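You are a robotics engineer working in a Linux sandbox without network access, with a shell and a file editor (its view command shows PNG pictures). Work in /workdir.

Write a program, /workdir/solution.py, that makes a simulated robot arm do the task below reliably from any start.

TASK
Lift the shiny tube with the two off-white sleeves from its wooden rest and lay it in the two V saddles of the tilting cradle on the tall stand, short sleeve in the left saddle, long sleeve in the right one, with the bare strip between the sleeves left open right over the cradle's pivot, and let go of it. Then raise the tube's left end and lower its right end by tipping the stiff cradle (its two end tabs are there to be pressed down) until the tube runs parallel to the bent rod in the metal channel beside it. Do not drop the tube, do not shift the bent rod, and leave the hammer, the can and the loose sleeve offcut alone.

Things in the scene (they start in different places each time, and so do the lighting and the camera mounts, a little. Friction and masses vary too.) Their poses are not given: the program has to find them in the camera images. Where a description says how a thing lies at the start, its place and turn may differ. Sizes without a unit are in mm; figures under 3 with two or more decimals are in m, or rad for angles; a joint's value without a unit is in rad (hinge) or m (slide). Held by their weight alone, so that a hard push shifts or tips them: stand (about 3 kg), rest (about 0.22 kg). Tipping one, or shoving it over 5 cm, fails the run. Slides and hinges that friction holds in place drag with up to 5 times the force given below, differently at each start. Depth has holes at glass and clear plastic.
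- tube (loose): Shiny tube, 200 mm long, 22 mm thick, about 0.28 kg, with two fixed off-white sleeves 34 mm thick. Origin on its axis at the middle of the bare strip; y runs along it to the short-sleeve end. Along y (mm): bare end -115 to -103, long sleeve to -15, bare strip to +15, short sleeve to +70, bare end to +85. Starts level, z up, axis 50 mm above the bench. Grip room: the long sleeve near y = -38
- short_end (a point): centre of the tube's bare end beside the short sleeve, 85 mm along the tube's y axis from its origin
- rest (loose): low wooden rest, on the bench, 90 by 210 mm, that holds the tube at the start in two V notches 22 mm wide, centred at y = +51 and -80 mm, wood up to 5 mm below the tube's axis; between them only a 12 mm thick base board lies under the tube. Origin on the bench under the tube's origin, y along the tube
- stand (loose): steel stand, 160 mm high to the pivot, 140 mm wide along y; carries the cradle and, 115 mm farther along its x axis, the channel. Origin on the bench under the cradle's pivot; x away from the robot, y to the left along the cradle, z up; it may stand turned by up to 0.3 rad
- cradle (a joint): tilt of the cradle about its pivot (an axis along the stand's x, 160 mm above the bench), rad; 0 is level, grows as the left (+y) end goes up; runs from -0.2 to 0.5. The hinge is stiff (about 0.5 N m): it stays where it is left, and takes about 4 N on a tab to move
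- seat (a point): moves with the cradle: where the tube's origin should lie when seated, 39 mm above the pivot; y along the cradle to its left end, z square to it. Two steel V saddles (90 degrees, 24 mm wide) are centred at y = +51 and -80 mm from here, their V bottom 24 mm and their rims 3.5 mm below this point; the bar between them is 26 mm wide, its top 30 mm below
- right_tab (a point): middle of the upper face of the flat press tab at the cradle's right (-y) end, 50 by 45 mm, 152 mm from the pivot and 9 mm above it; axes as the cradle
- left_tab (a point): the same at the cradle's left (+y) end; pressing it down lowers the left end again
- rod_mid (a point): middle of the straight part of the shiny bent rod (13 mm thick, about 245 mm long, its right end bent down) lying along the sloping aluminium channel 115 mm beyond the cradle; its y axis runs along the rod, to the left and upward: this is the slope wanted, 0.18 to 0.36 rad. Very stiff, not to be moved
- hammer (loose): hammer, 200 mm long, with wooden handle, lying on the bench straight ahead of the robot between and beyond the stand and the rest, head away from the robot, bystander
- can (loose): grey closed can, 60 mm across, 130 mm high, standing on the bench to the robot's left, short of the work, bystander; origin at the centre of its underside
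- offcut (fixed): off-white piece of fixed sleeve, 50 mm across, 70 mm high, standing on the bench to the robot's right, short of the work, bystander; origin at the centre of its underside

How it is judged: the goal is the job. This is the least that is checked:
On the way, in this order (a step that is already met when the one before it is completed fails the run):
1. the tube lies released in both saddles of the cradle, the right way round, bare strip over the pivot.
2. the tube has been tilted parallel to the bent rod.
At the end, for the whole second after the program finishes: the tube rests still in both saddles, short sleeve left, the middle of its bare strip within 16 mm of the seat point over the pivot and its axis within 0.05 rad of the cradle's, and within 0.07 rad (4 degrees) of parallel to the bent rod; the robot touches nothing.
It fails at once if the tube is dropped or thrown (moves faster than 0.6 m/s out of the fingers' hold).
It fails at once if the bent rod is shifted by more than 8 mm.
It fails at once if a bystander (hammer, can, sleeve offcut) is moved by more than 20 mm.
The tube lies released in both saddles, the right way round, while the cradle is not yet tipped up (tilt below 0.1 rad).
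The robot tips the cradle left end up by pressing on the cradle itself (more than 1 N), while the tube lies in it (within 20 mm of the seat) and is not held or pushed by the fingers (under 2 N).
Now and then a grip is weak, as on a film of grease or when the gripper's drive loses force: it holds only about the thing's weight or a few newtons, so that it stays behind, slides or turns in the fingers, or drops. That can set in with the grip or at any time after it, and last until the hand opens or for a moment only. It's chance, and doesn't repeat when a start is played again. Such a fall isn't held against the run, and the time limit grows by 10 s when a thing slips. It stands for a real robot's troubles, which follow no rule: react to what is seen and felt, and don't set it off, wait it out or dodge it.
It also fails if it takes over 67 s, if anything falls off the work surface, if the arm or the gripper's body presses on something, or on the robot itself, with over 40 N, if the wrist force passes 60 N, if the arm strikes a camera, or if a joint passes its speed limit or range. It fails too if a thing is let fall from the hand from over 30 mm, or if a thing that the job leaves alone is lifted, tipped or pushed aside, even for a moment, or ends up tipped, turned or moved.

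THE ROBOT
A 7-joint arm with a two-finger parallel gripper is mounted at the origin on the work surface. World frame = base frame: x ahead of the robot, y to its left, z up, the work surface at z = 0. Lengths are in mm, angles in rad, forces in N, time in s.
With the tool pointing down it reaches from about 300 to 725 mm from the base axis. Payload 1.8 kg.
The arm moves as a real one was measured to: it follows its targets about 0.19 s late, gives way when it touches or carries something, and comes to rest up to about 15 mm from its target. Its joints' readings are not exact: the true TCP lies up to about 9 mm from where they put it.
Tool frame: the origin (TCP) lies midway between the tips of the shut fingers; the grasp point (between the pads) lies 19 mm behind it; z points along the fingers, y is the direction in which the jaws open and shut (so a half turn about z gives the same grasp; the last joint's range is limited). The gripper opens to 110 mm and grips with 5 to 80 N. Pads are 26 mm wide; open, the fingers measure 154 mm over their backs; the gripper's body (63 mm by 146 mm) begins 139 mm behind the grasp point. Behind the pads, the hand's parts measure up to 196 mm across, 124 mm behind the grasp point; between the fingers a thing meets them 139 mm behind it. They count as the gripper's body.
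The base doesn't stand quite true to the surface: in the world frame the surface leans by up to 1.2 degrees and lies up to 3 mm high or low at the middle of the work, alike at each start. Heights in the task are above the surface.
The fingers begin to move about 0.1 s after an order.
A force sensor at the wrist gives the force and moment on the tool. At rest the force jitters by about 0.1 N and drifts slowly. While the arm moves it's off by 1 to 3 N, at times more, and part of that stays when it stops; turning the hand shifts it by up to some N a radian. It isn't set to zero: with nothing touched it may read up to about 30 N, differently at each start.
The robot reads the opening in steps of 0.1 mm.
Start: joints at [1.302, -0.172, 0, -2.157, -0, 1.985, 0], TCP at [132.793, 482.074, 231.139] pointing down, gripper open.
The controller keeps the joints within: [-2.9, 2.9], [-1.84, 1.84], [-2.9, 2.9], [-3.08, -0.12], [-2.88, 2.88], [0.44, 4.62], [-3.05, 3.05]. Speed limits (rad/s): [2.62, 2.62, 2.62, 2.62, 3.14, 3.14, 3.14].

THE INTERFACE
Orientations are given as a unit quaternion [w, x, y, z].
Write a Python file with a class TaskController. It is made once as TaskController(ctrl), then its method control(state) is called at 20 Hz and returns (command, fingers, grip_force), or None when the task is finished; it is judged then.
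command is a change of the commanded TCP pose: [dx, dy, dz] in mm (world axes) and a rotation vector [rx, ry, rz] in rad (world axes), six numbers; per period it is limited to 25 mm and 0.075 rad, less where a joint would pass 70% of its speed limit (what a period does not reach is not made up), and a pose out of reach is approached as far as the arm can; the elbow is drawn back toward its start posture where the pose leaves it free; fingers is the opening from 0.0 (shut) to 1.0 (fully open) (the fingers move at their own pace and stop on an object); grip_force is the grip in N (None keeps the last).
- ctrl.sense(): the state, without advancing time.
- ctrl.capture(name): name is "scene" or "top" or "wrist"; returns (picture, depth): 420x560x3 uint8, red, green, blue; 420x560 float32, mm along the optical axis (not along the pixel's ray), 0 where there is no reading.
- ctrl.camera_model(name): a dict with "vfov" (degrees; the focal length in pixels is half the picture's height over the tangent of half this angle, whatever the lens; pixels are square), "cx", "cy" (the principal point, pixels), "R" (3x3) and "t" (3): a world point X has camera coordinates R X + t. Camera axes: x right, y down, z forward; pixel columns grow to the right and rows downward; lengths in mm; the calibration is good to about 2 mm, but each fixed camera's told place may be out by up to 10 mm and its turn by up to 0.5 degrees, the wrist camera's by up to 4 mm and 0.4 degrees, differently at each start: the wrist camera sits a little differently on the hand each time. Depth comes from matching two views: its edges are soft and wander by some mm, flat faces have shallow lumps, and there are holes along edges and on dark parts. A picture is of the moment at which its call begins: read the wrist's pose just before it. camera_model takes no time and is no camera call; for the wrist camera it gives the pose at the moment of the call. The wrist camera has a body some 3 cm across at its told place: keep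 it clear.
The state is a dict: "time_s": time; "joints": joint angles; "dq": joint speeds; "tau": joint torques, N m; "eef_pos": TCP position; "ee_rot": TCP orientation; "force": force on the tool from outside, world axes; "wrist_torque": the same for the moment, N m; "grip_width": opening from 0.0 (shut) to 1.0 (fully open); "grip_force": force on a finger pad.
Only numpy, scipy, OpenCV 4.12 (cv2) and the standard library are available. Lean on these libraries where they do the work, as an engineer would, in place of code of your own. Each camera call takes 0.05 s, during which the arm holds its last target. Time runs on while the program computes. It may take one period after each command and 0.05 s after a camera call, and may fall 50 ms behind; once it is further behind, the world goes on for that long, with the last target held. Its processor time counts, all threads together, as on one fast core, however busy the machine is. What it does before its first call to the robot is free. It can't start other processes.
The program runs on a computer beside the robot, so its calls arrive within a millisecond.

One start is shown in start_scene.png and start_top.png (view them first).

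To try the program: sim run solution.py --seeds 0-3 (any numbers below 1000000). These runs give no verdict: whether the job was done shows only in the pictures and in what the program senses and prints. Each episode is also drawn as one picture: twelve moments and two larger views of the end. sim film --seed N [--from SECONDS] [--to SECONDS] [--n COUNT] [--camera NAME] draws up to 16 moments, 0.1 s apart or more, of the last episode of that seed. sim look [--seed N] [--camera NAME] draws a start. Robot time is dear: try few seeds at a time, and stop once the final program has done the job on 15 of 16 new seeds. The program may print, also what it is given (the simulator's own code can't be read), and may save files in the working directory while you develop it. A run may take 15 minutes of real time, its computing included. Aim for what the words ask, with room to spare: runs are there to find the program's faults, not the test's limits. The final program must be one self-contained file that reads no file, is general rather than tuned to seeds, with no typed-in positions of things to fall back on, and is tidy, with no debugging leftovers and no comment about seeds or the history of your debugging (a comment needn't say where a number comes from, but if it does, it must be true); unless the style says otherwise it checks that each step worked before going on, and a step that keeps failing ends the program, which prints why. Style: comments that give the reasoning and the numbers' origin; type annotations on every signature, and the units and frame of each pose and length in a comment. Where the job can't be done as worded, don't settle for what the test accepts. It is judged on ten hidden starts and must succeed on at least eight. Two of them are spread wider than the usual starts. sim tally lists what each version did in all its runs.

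View /workdir/start_scene.png

View /workdir/start_top.png

```bash
cd /workdir; ls -la; sim --help; sim run --help; sim look --help; sim film --help; nproc; python3 -c "import numpy, scipy, cv2; print(numpy.__version__, scipy.__version__, cv2.__version__)"
```

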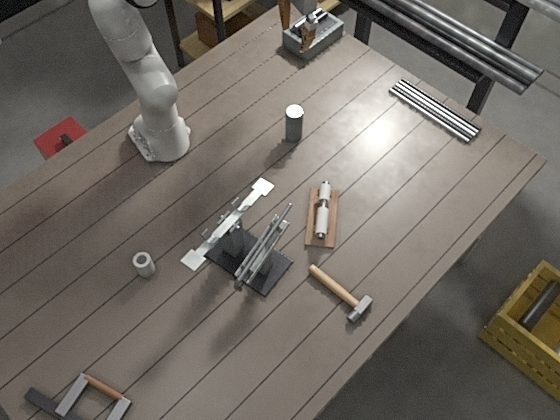

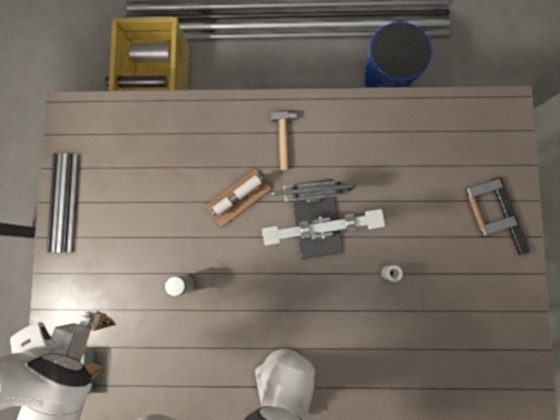

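```text
total 664
drwxr-xr-x  3 agent agent   4096 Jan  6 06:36 .
drwxr-xr-x 23 root  root    4096 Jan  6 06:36 ..
drwxr-xr-x  2 agent agent   4096 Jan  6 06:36 pics
-rw-r--r--  1 agent agent 372416 Jan  1  1970 start_scene.png
-rw-r--r--  1 agent agent 294291 Jan  1  1970 start_top.png
usage: sim [-h] {run,look,film,tally} ...

positional arguments:
  {run,look,film,tally}

options:
  -h, --help            show this help message and exit
usage: sim run [-h] [--seeds SEEDS] [--film] program

positional arguments:
  program

options:
  -h, --help     show this help message and exit
  --seeds SEEDS
  --film
usage: sim look [-h] [--seed SEED] [--camera CAMERA]

options:
  -h, --help       show this help message and exit
  --seed SEED
  --camera CAMERA
usage: sim film [-h] [--seed SEED] [--from START] [--to STOP] [--n N]
                [--camera CAMERA]

options:
  -h, --help       show this help message and exit
  --seed SEED
  --from START
  --to STOP
  --n N
  --camera CAMERA
4
2.3.5 1.16.1 4.12.0
```

```bash
cd /workdir; mkdir -p data; cat > probe.py <<'E'
import numpy as np, pickle, time, os
class TaskController:
    def __init__(s, ctrl):
        s.c=ctrl
    def control(s, st):
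        d={'st':st}
        for n in ['top','scene','wrist']:
            m=s.c.camera_model(n); im,dp=s.c.capture(n); d[n]=(m,im,dp)
        k=len([f for f in os.listdir('data') if f.startswith('p')])
        pickle.dump(d,open(f'data/p{k}.pk','wb'))
        if k==0:
            print(st)
            for n in ['top','scene','wrist']: print(n,d[n][0])
        return None
E
sim run probe.py --seeds 0-7; ls data pics
```

```text
seed 0: ran (1.45 s)
  peaks (forces smoothed over 0.04 s; joint_speed as a share of its limit): {'wrist_N': 0.07, 'joint_speed': 0.0}
seed 1: ran (1.45 s)
  peaks (forces smoothed over 0.04 s; joint_speed as a share of its limit): {'wrist_N': 0.07, 'joint_speed': 0.0}
seed 2: ran (1.45 s)
  peaks (forces smoothed over 0.04 s; joint_speed as a share of its limit): {'wrist_N': 0.07, 'joint_speed': 0.0}
  printed:
    {'time_s': 0.0, 'joints': array([ 1.30201339e+00, -1.72551861e-01, -8.24451701e-04, -2.15581218e+00,
           -9.69278077e-06,  1.98529959e+00,  2.95076420e-06]), 'dq': array([ 1.49186428e-03,  1.04600395e-03,  1.60916204e-03, -2.58517920e-03,
            1.15312416e-03,  5.62575132e-05,  2.76934107e-04]), 'tau': array([ 3.93663307e-01, -2.68053630e+01,  3.40602364e-01,  2.48745954e+01,
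            7.86817576e-01,  2.55950220e+00, -1.67618710e-02]), 'eef_pos': array([133.31835783, 482.51744672, 232.00042804]), 'ee_rot': array([-6.70329615e-04,  7.95719529e-01,  6.05664418e-01,  7.71142259e-04]), 'force': array([ -0.43028094,  -4.09820009, -16.07105167]), 'wrist_torque': array([ 0.12090632,  0.2334537 , -0.0639508 ]), 'grip_force': 0.0, 'grip_width': 0.9995294117647058}
    top {'vfov': 56.91361449760081, 'cx': 278.3115175138193, 'cy': 216.44525255072995, 'R': array([[ 0.01354912, -0.99952236,  0.02777549],
           [-0.98889957, -0.01750538, -0.14755069],
           [ 0.14796644, -0.02546799, -0.98866441]]), 't': array([ -14.55637179,  528.7625807 , 1228.42222823])}
    scene {'vfov': 42.69208325530931, 'cx': 276.0270918277939, 'cy': 210.96873994796897, 'R': array([[ 0.69980829,  0.71432877, -0.00166339],
           [ 0.62481002, -0.6132346 , -0.48327608],
           [-0.34623805,  0.3371613 , -0.87546643]]), 't': array([-357.78380074, -256.33112545, 1810.14143719])}
    wrist {'vfov': 65.69491842966683, 'cx': 281.313424010516, 'cy': 211.00857630590443, 'R': array([[ 0.96411891, -0.2654667 ,  0.00146792],
           [-0.25952948, -0.94136407,  0.21558788],
           [-0.05584956, -0.20823332, -0.97648334]]), 't': array([ 16.526532  , 461.81952245, 565.92765045])}
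seed 3: ran (1.45 s)
  peaks (forces smoothed over 0.04 s; joint_speed as a share of its limit): {'wrist_N': 0.07, 'joint_speed': 0.0}
seed 4: ran (1.45 s)
  peaks (forces smoothed over 0.04 s; joint_speed as a share of its limit): {'wrist_N': 0.07, 'joint_speed': 0.0}
seed 5: ran (1.45 s)
  peaks (forces smoothed over 0.04 s; joint_speed as a share of its limit): {'wrist_N': 0.07, 'joint_speed': 0.0}
seed 6: ran (1.45 s)
  peaks (forces smoothed over 0.04 s; joint_speed as a share of its limit): {'wrist_N': 0.07, 'joint_speed': 0.0}
seed 7: ran (1.45 s)
  peaks (forces smoothed over 0.04 s; joint_speed as a share of its limit): {'wrist_N': 0.07, 'joint_speed': 0.0}
8 run
data:
p0.pk
p1.pk
p2.pk
p3.pk
p4.pk
p5.pk
p6.pk
p7.pk

pics:
```

```bash
cd /workdir; cat > v.py <<'E'
import pickle,numpy as np,cv2
def cloud(m,dp):
    f=210/np.tan(np.radians(m['vfov'])/2)
    v,u=np.mgrid[:420,:560]
    P=np.stack([(u-m['cx'])/f*dp,(v-m['cy'])/f*dp,dp],-1)
    return (P-m['t'])@m['R']
def hm(m,dp,lo=-10,hi=260):
    W=cloud(m,dp); h=cv2.applyColorMap(np.clip((W[...,2]-lo)/(hi-lo)*255,0,255).astype(np.uint8),cv2.COLORMAP_TURBO); h[dp==0]=0
    return h
if __name__=='__main__':
    rows=[];r2=[]
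    for k in range(8):
        d=pickle.load(open(f'data/p{k}.pk','rb'))
        m,im,dp=d['top']
        print(-m['R'].T@m['t'], -d['scene'][0]['R'].T@d['scene'][0]['t'], -d['wrist'][0]['R'].T@d['wrist'][0]['t'])
        rows.append(cv2.resize(np.hstack([im[80:320,140:440,::-1],hm(m,dp)[80:320,140:440]]),None,fx=1.6,fy=1.6))
    cv2.imwrite('a.png',np.vstack([np.hstack(rows[i:i+2]) for i in range(0,8,2)]))
    cv2.imwrite('b.png',np.vstack([np.hstack([d[n][1][...,::-1] for n in['top','scene','wrist']]),np.hstack([hm(d[n][0],d[n][2]) for n in['top','scene','wrist']])]))
E
python3 v.py
```

View /workdir/a.png

View /workdir/b.png

```text
[ 341.32505088   25.99221287 1292.92093341] [1037.2781711  -511.92549814 1460.24422501] [135.52904709 556.97254235 453.03197192]
[ 3.49146549e+02 -1.18359456e+00  1.26539382e+03] [1019.05195867 -521.27191416 1478.25821395] [135.53735389 556.97657588 453.02392362]
[ 353.88766457    9.44325749 1293.15654079] [1037.7861047  -526.45994245 1461.84120768] [135.53478523 556.97554554 453.02684414]
[ 326.4976826    10.93165266 1283.00619116] [1024.04081964 -541.59511579 1436.1427004 ] [135.53564681 556.97708504 453.02845187]
[ 328.35568942   -2.74892687 1284.69264267] [1034.89664069 -502.58388435 1464.83021657] [135.53718078 556.97872396 453.02893149]
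[ 338.63218025   21.45180864 1273.6087303 ] [1027.46595252 -530.97728412 1462.5774706 ] [135.52997352 556.97211431 453.02914577]
[ 3.22453333e+02 -6.37031819e-01  1.26803391e+03] [1012.68905063 -535.22730086 1436.65928792] [135.53652703 556.98004395 453.03315899]
[ 363.97013029   -3.53746531 1279.20479876] [1021.74428432 -523.71655741 1470.26456607] [135.53574411 556.97699106 453.02805082]
```

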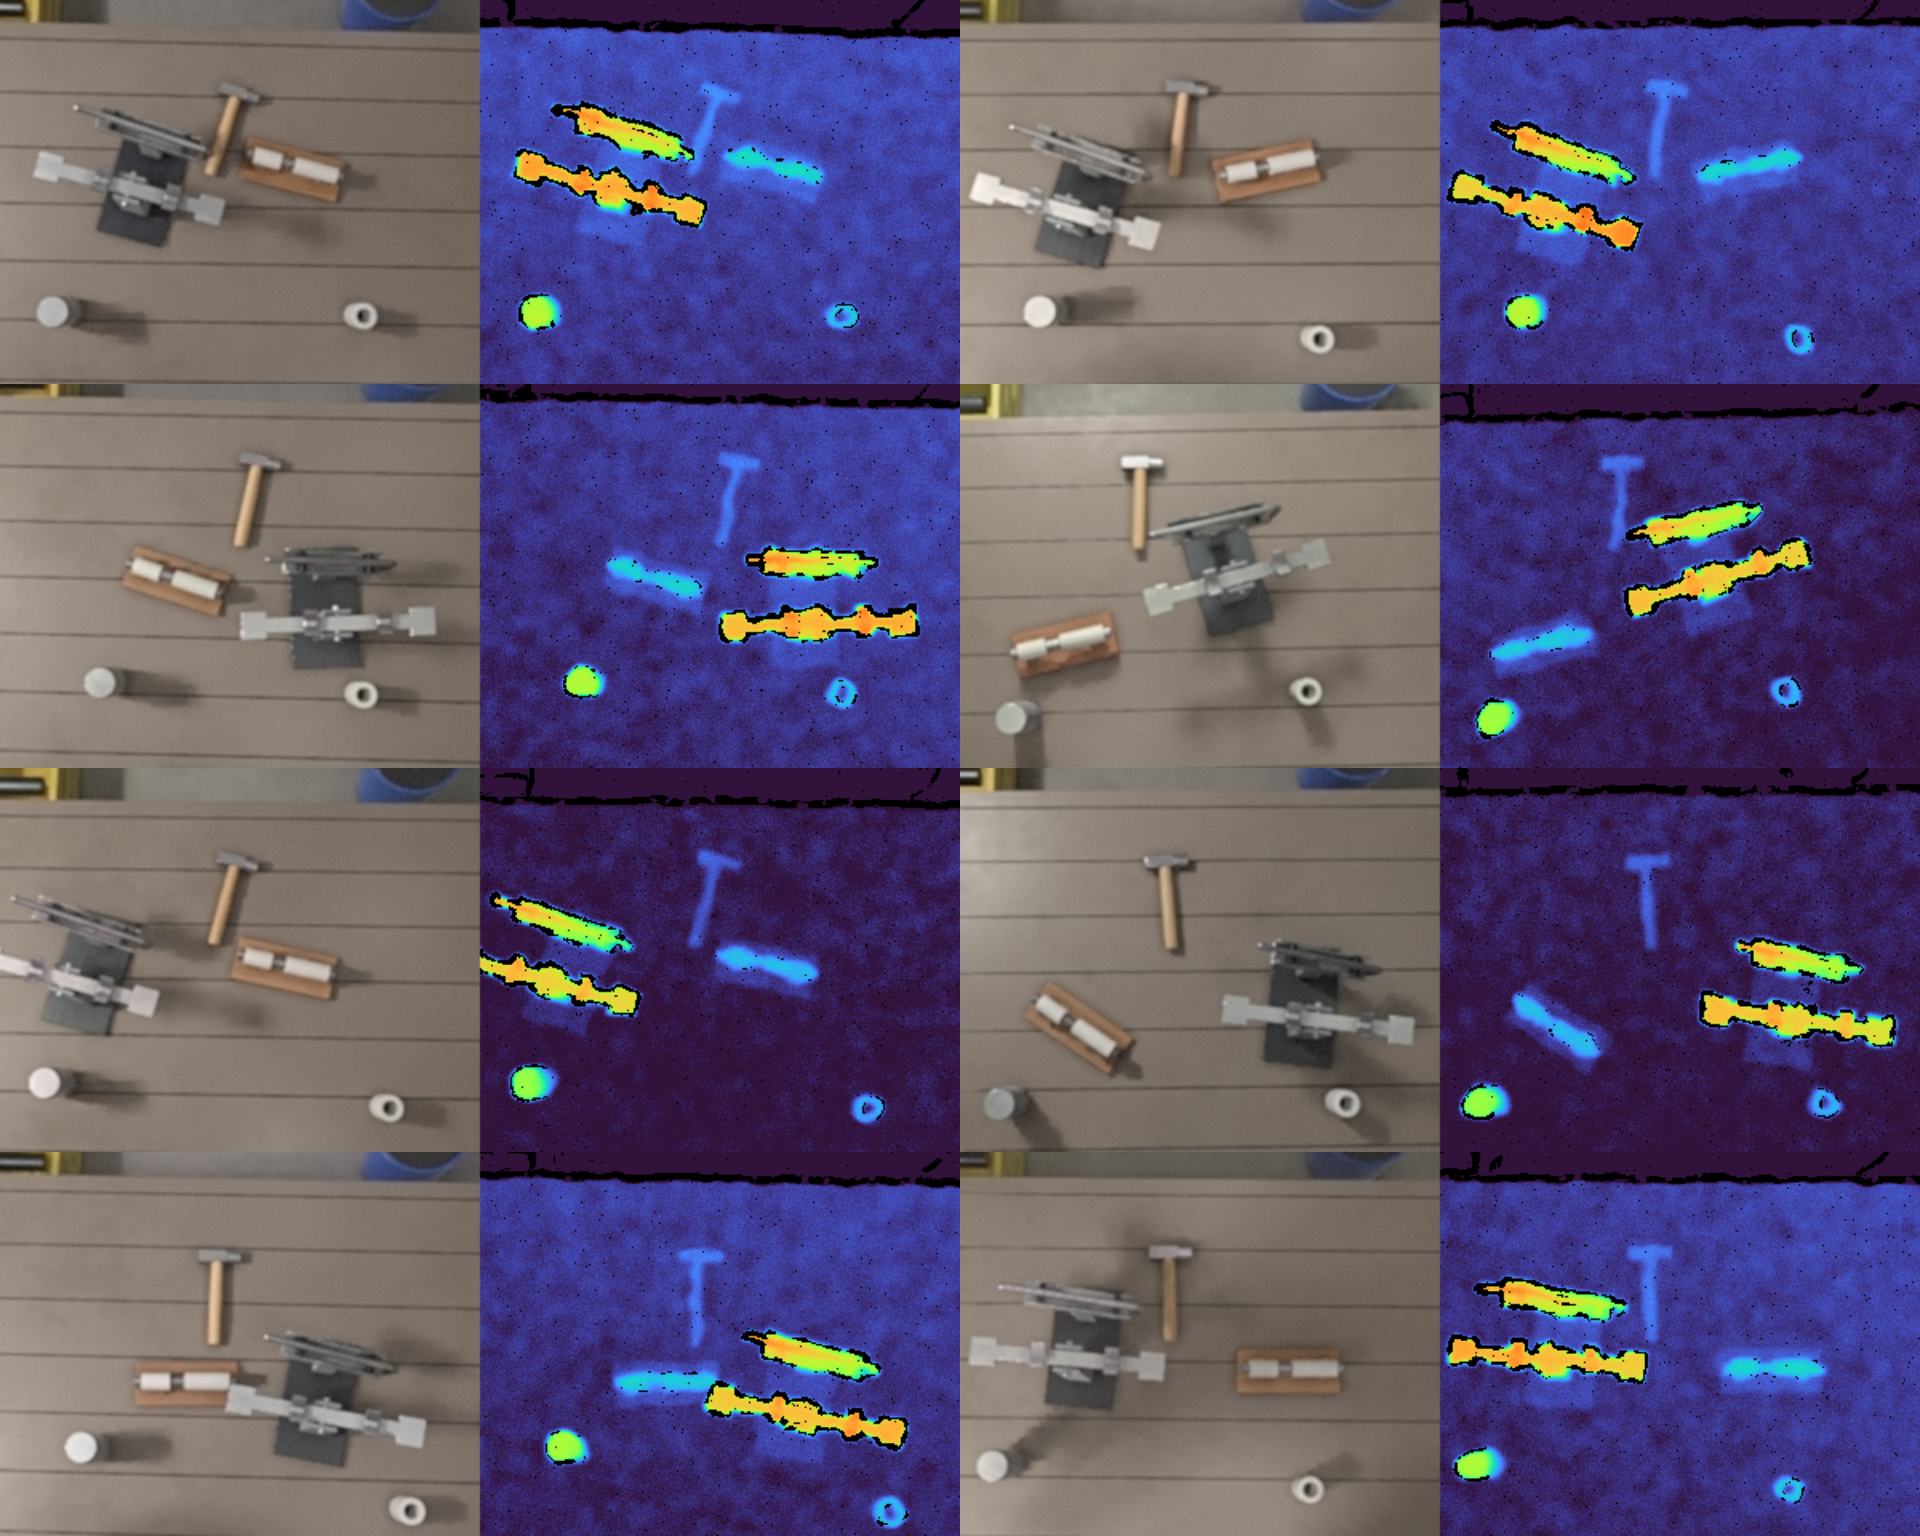

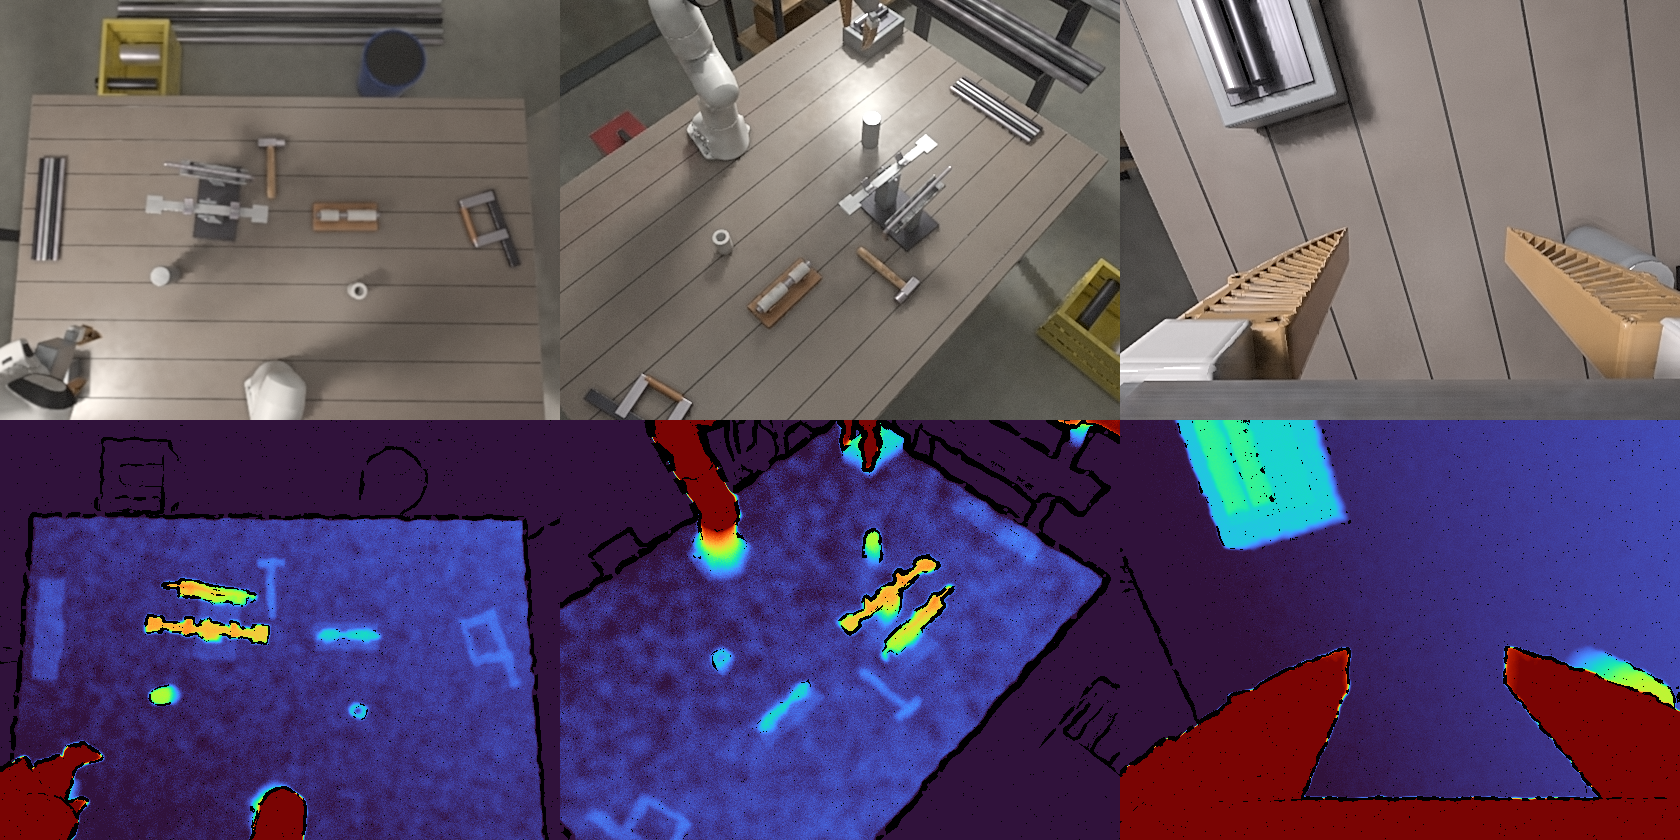

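```bash
cd /workdir; cat > probe2.py <<'E'
import numpy as np, pickle, cv2, os
from scipy.spatial.transform import Rotation as Rot
from scipy import ndimage as ni
def cloud(m,dp):
    f=210/np.tan(np.radians(m['vfov'])/2)
    v,u=np.mgrid[:420,:560]
    P=np.stack([(u-m['cx'])/f*dp,(v-m['cy'])/f*dp,dp],-1)
    return (P-m['t'])@m['R']
def coarse(m,im,dp):
    W=cloud(m,dp); ok=(dp>0)&(W[...,0]>250)&(W[...,0]<850)&(abs(W[...,1])<500)
    s=ok&(abs(W[...,2])<30); P=W[s][::5]
    for t in (30,8,5):
        A=np.c_[P[:,:2],np.ones(len(P))]; c=np.linalg.lstsq(A,P[:,2],rcond=None)[0]; P=P[abs(P[:,2]-A@c)<t]
    h=W[...,2]-W[...,:2]@c[:2]-c[2]
    def comps(mask):
        L,n=ni.label(mask); o=[]
        for i in range(1,n+1):
            Q=W[L==i]
            if len(Q)<60: continue
            u=np.linalg.svd(Q[:,:2]-Q[:,:2].mean(0),full_matrices=False)[2][0]; u*=np.sign(u[1]); v=np.array([u[1],-u[0]])
            a=np.percentile(Q[:,:2]@u,[.5,99.5]); o.append((a[1]-a[0],u*a.mean()+v*(Q[:,:2]@v).mean(),u,im[L==i].mean()))
        return o
    cr=max(comps(ok&(h>140)&(h<220)),key=lambda o:o[0])
    tb=max([o for o in comps(ok&(h>40)&(h<80)) if 130<o[0]<230],key=lambda o:o[3])
    return cr,tb
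def down(u): return Rot.from_matrix(np.array([[u[0],u[1],0],[u[1],-u[0],0],[0,0,-1]]).T)
class TaskController:
    def __init__(s, ctrl):
        s.c=ctrl; s.g=s.run(); s.log=[]; s.shots={}; s.f=1.; s.F=40
    def control(s, st):
        s.st=st
        try: d=next(s.g)
        except StopIteration:
            pickle.dump((s.log,s.shots),open(f'data/q{int(s.key)}.pk','wb')); print(s.key); return None
        s.log.append((st,s.p.copy(),s.R.as_quat()))
        return d,s.f,s.F
    def shot(s,k,n='wrist'):
        st=s.c.sense(); m=s.c.camera_model(n); s.shots[k]=(m,*s.c.capture(n),st)
    def move(s,p,R,v=350,w=1.0,wait=12):
        p0,R0=s.p.copy(),s.R; rv=(R*R0.inv()).as_rotvec()
        T=max(np.linalg.norm(p-p0)/v*1.5,np.linalg.norm(rv)/w*1.5,.4); n=int(T*20)
        for i in range(1,n+1):
            a=i/n; a=a*a*(3-2*a); pn=p0+(p-p0)*a; Rn=Rot.from_rotvec(rv*a)*R0
            d=np.r_[pn-s.p,(Rn*s.R.inv()).as_rotvec()]; s.p,s.R=pn,Rn; yield d
        for i in range(wait): yield np.zeros(6)
    def fix(s,p,R,n=2):
        for i in range(n):
            Rm=Rot.from_quat(s.st['ee_rot'],scalar_first=True)
            print(round(s.st['time_s'],2),(p-s.st['eef_pos']).round(1),(R*Rm.inv()).as_rotvec().round(3))
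            yield from s.move(s.p+p-s.st['eef_pos'],R*Rm.inv()*s.R,wait=8)
    def run(s):
        s.p=s.st['eef_pos'].copy(); s.R=Rot.from_quat(s.st['ee_rot'],scalar_first=True)
        s.shot('top','top'); s.shot('w0'); cr,tb=coarse(*s.shots['top'][:3]); print(cr,tb); s.key=cr[1][0]
        u=cr[2]; x=np.array([u[1],-u[0]]); R=down(u)
        p=np.r_[cr[1]+55*x+10*u,310]
        yield from s.move(np.r_[s.p[:2]+[100,-50],310],s.R,wait=0)
        yield from s.move(p,R); s.shot('s1'); yield from s.fix(p,R); s.shot('s2')
        p=np.r_[cr[1]-38*u,240]; yield from s.move(p,R); s.shot('s3')
        p=np.r_[cr[1]+60*x-38*u,240]; yield from s.move(p,R); s.shot('s4')
        p=np.r_[cr[1]-165*u,220]; s.f=0; yield from s.move(p,R); s.shot('s5'); s.f=1
        yield from s.move(s.p+[0,0,50],R,wait=0)
        u=tb[2]; R=down(u); p=np.r_[tb[1]-22*u,270]
        yield from s.move(p,R); s.shot('t1')
        p[2]=130; yield from s.move(p,R); s.shot('t2'); yield from s.fix(p,R,3); s.shot('t3')
        s.f=.7
        p[2]=90; yield from s.move(s.p-[0,0,40],s.R); s.shot('t4'); yield from s.fix(p,R,2); s.shot('t5')
E
sim run probe2.py --seeds 0-1; ls data pics
```

```text
seed 0: ran (18.05 s)
  peaks (forces smoothed over 0.04 s; joint_speed as a share of its limit): {'wrist_N': 3.16, 'joint_speed': 0.48}
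  printed:
    (np.float64(340.41434418467657), array([523.64558942, 206.25392031]), array([0.29318337, 0.95605623]), np.float64(193.35037878787878)) (np.float64(202.01103461627855), array([ 626.19446716, -182.18105826]), array([-0.19030932,  0.98172418]), np.float64(179.27649496743635))
    3.0 [-3.6  0.9  2.1] [0.005 0.021 0.005]
    3.85 [ 0.7  0.4 -0.6] [-0.002  0.     0.002]
    11.55 [-0.5 -1.6  3. ] [-0.004 -0.01   0.008]
    12.4 [-2.5 -1.2 -0.7] [-0.008 -0.001  0.006]
    13.2 [-0.8  0.2  0.2] [-0.001 -0.    -0.004]
    15.05 [ 5.  -1.5 -1.1] [-0.001  0.001 -0.01 ]
    15.9 [ 4.4 -1.5 -1.6] [-0.001  0.002 -0.009]
    523.6455894208469
seed 1: ran (19.8 s)
  peaks (forces smoothed over 0.04 s; joint_speed as a share of its limit): {'wrist_N': 3.23, 'joint_speed': 0.33}
  printed:
    (np.float64(338.9187681183519), array([544.05537037, -93.06171365]), array([-0.27459996,  0.96155856]), np.float64(149.27513639906468)) (np.float64(195.78809104623426), array([437.30371754, 257.16488688]), array([-0.20494411,  0.97877368]), np.float64(174.59116331096197))
    3.85 [-2.9  1.   2.9] [0.011 0.016 0.007]
    4.7 [ 0.9 -1.1 -0.9] [-0.005  0.002  0.003]
    13.3 [ 2.7 -1.2  4. ] [-0.008 -0.023 -0.007]
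    14.15 [-1.7 -0.9 -1.3] [ 0.001 -0.001  0.   ]
    14.95 [-1.9 -0.6 -1.2] [ 0.001 -0.001  0.   ]
    16.8 [ 3.6  2.7 -0.8] [0.    0.005 0.001]
    17.65 [ 2.5  2.  -1.8] [-0.001  0.007  0.001]
    544.055370374445
seed 0 drawn, picture: /workdir/pics/film_10_0.png
seed 1 drawn, picture: /workdir/pics/film_10_1.png
2 run
data:
p0.pk
p1.pk
p2.pk
p3.pk
p4.pk
p5.pk
p6.pk
p7.pk
q523.pk
q544.pk

pics:
film_10_0.png
film_10_1.png
```

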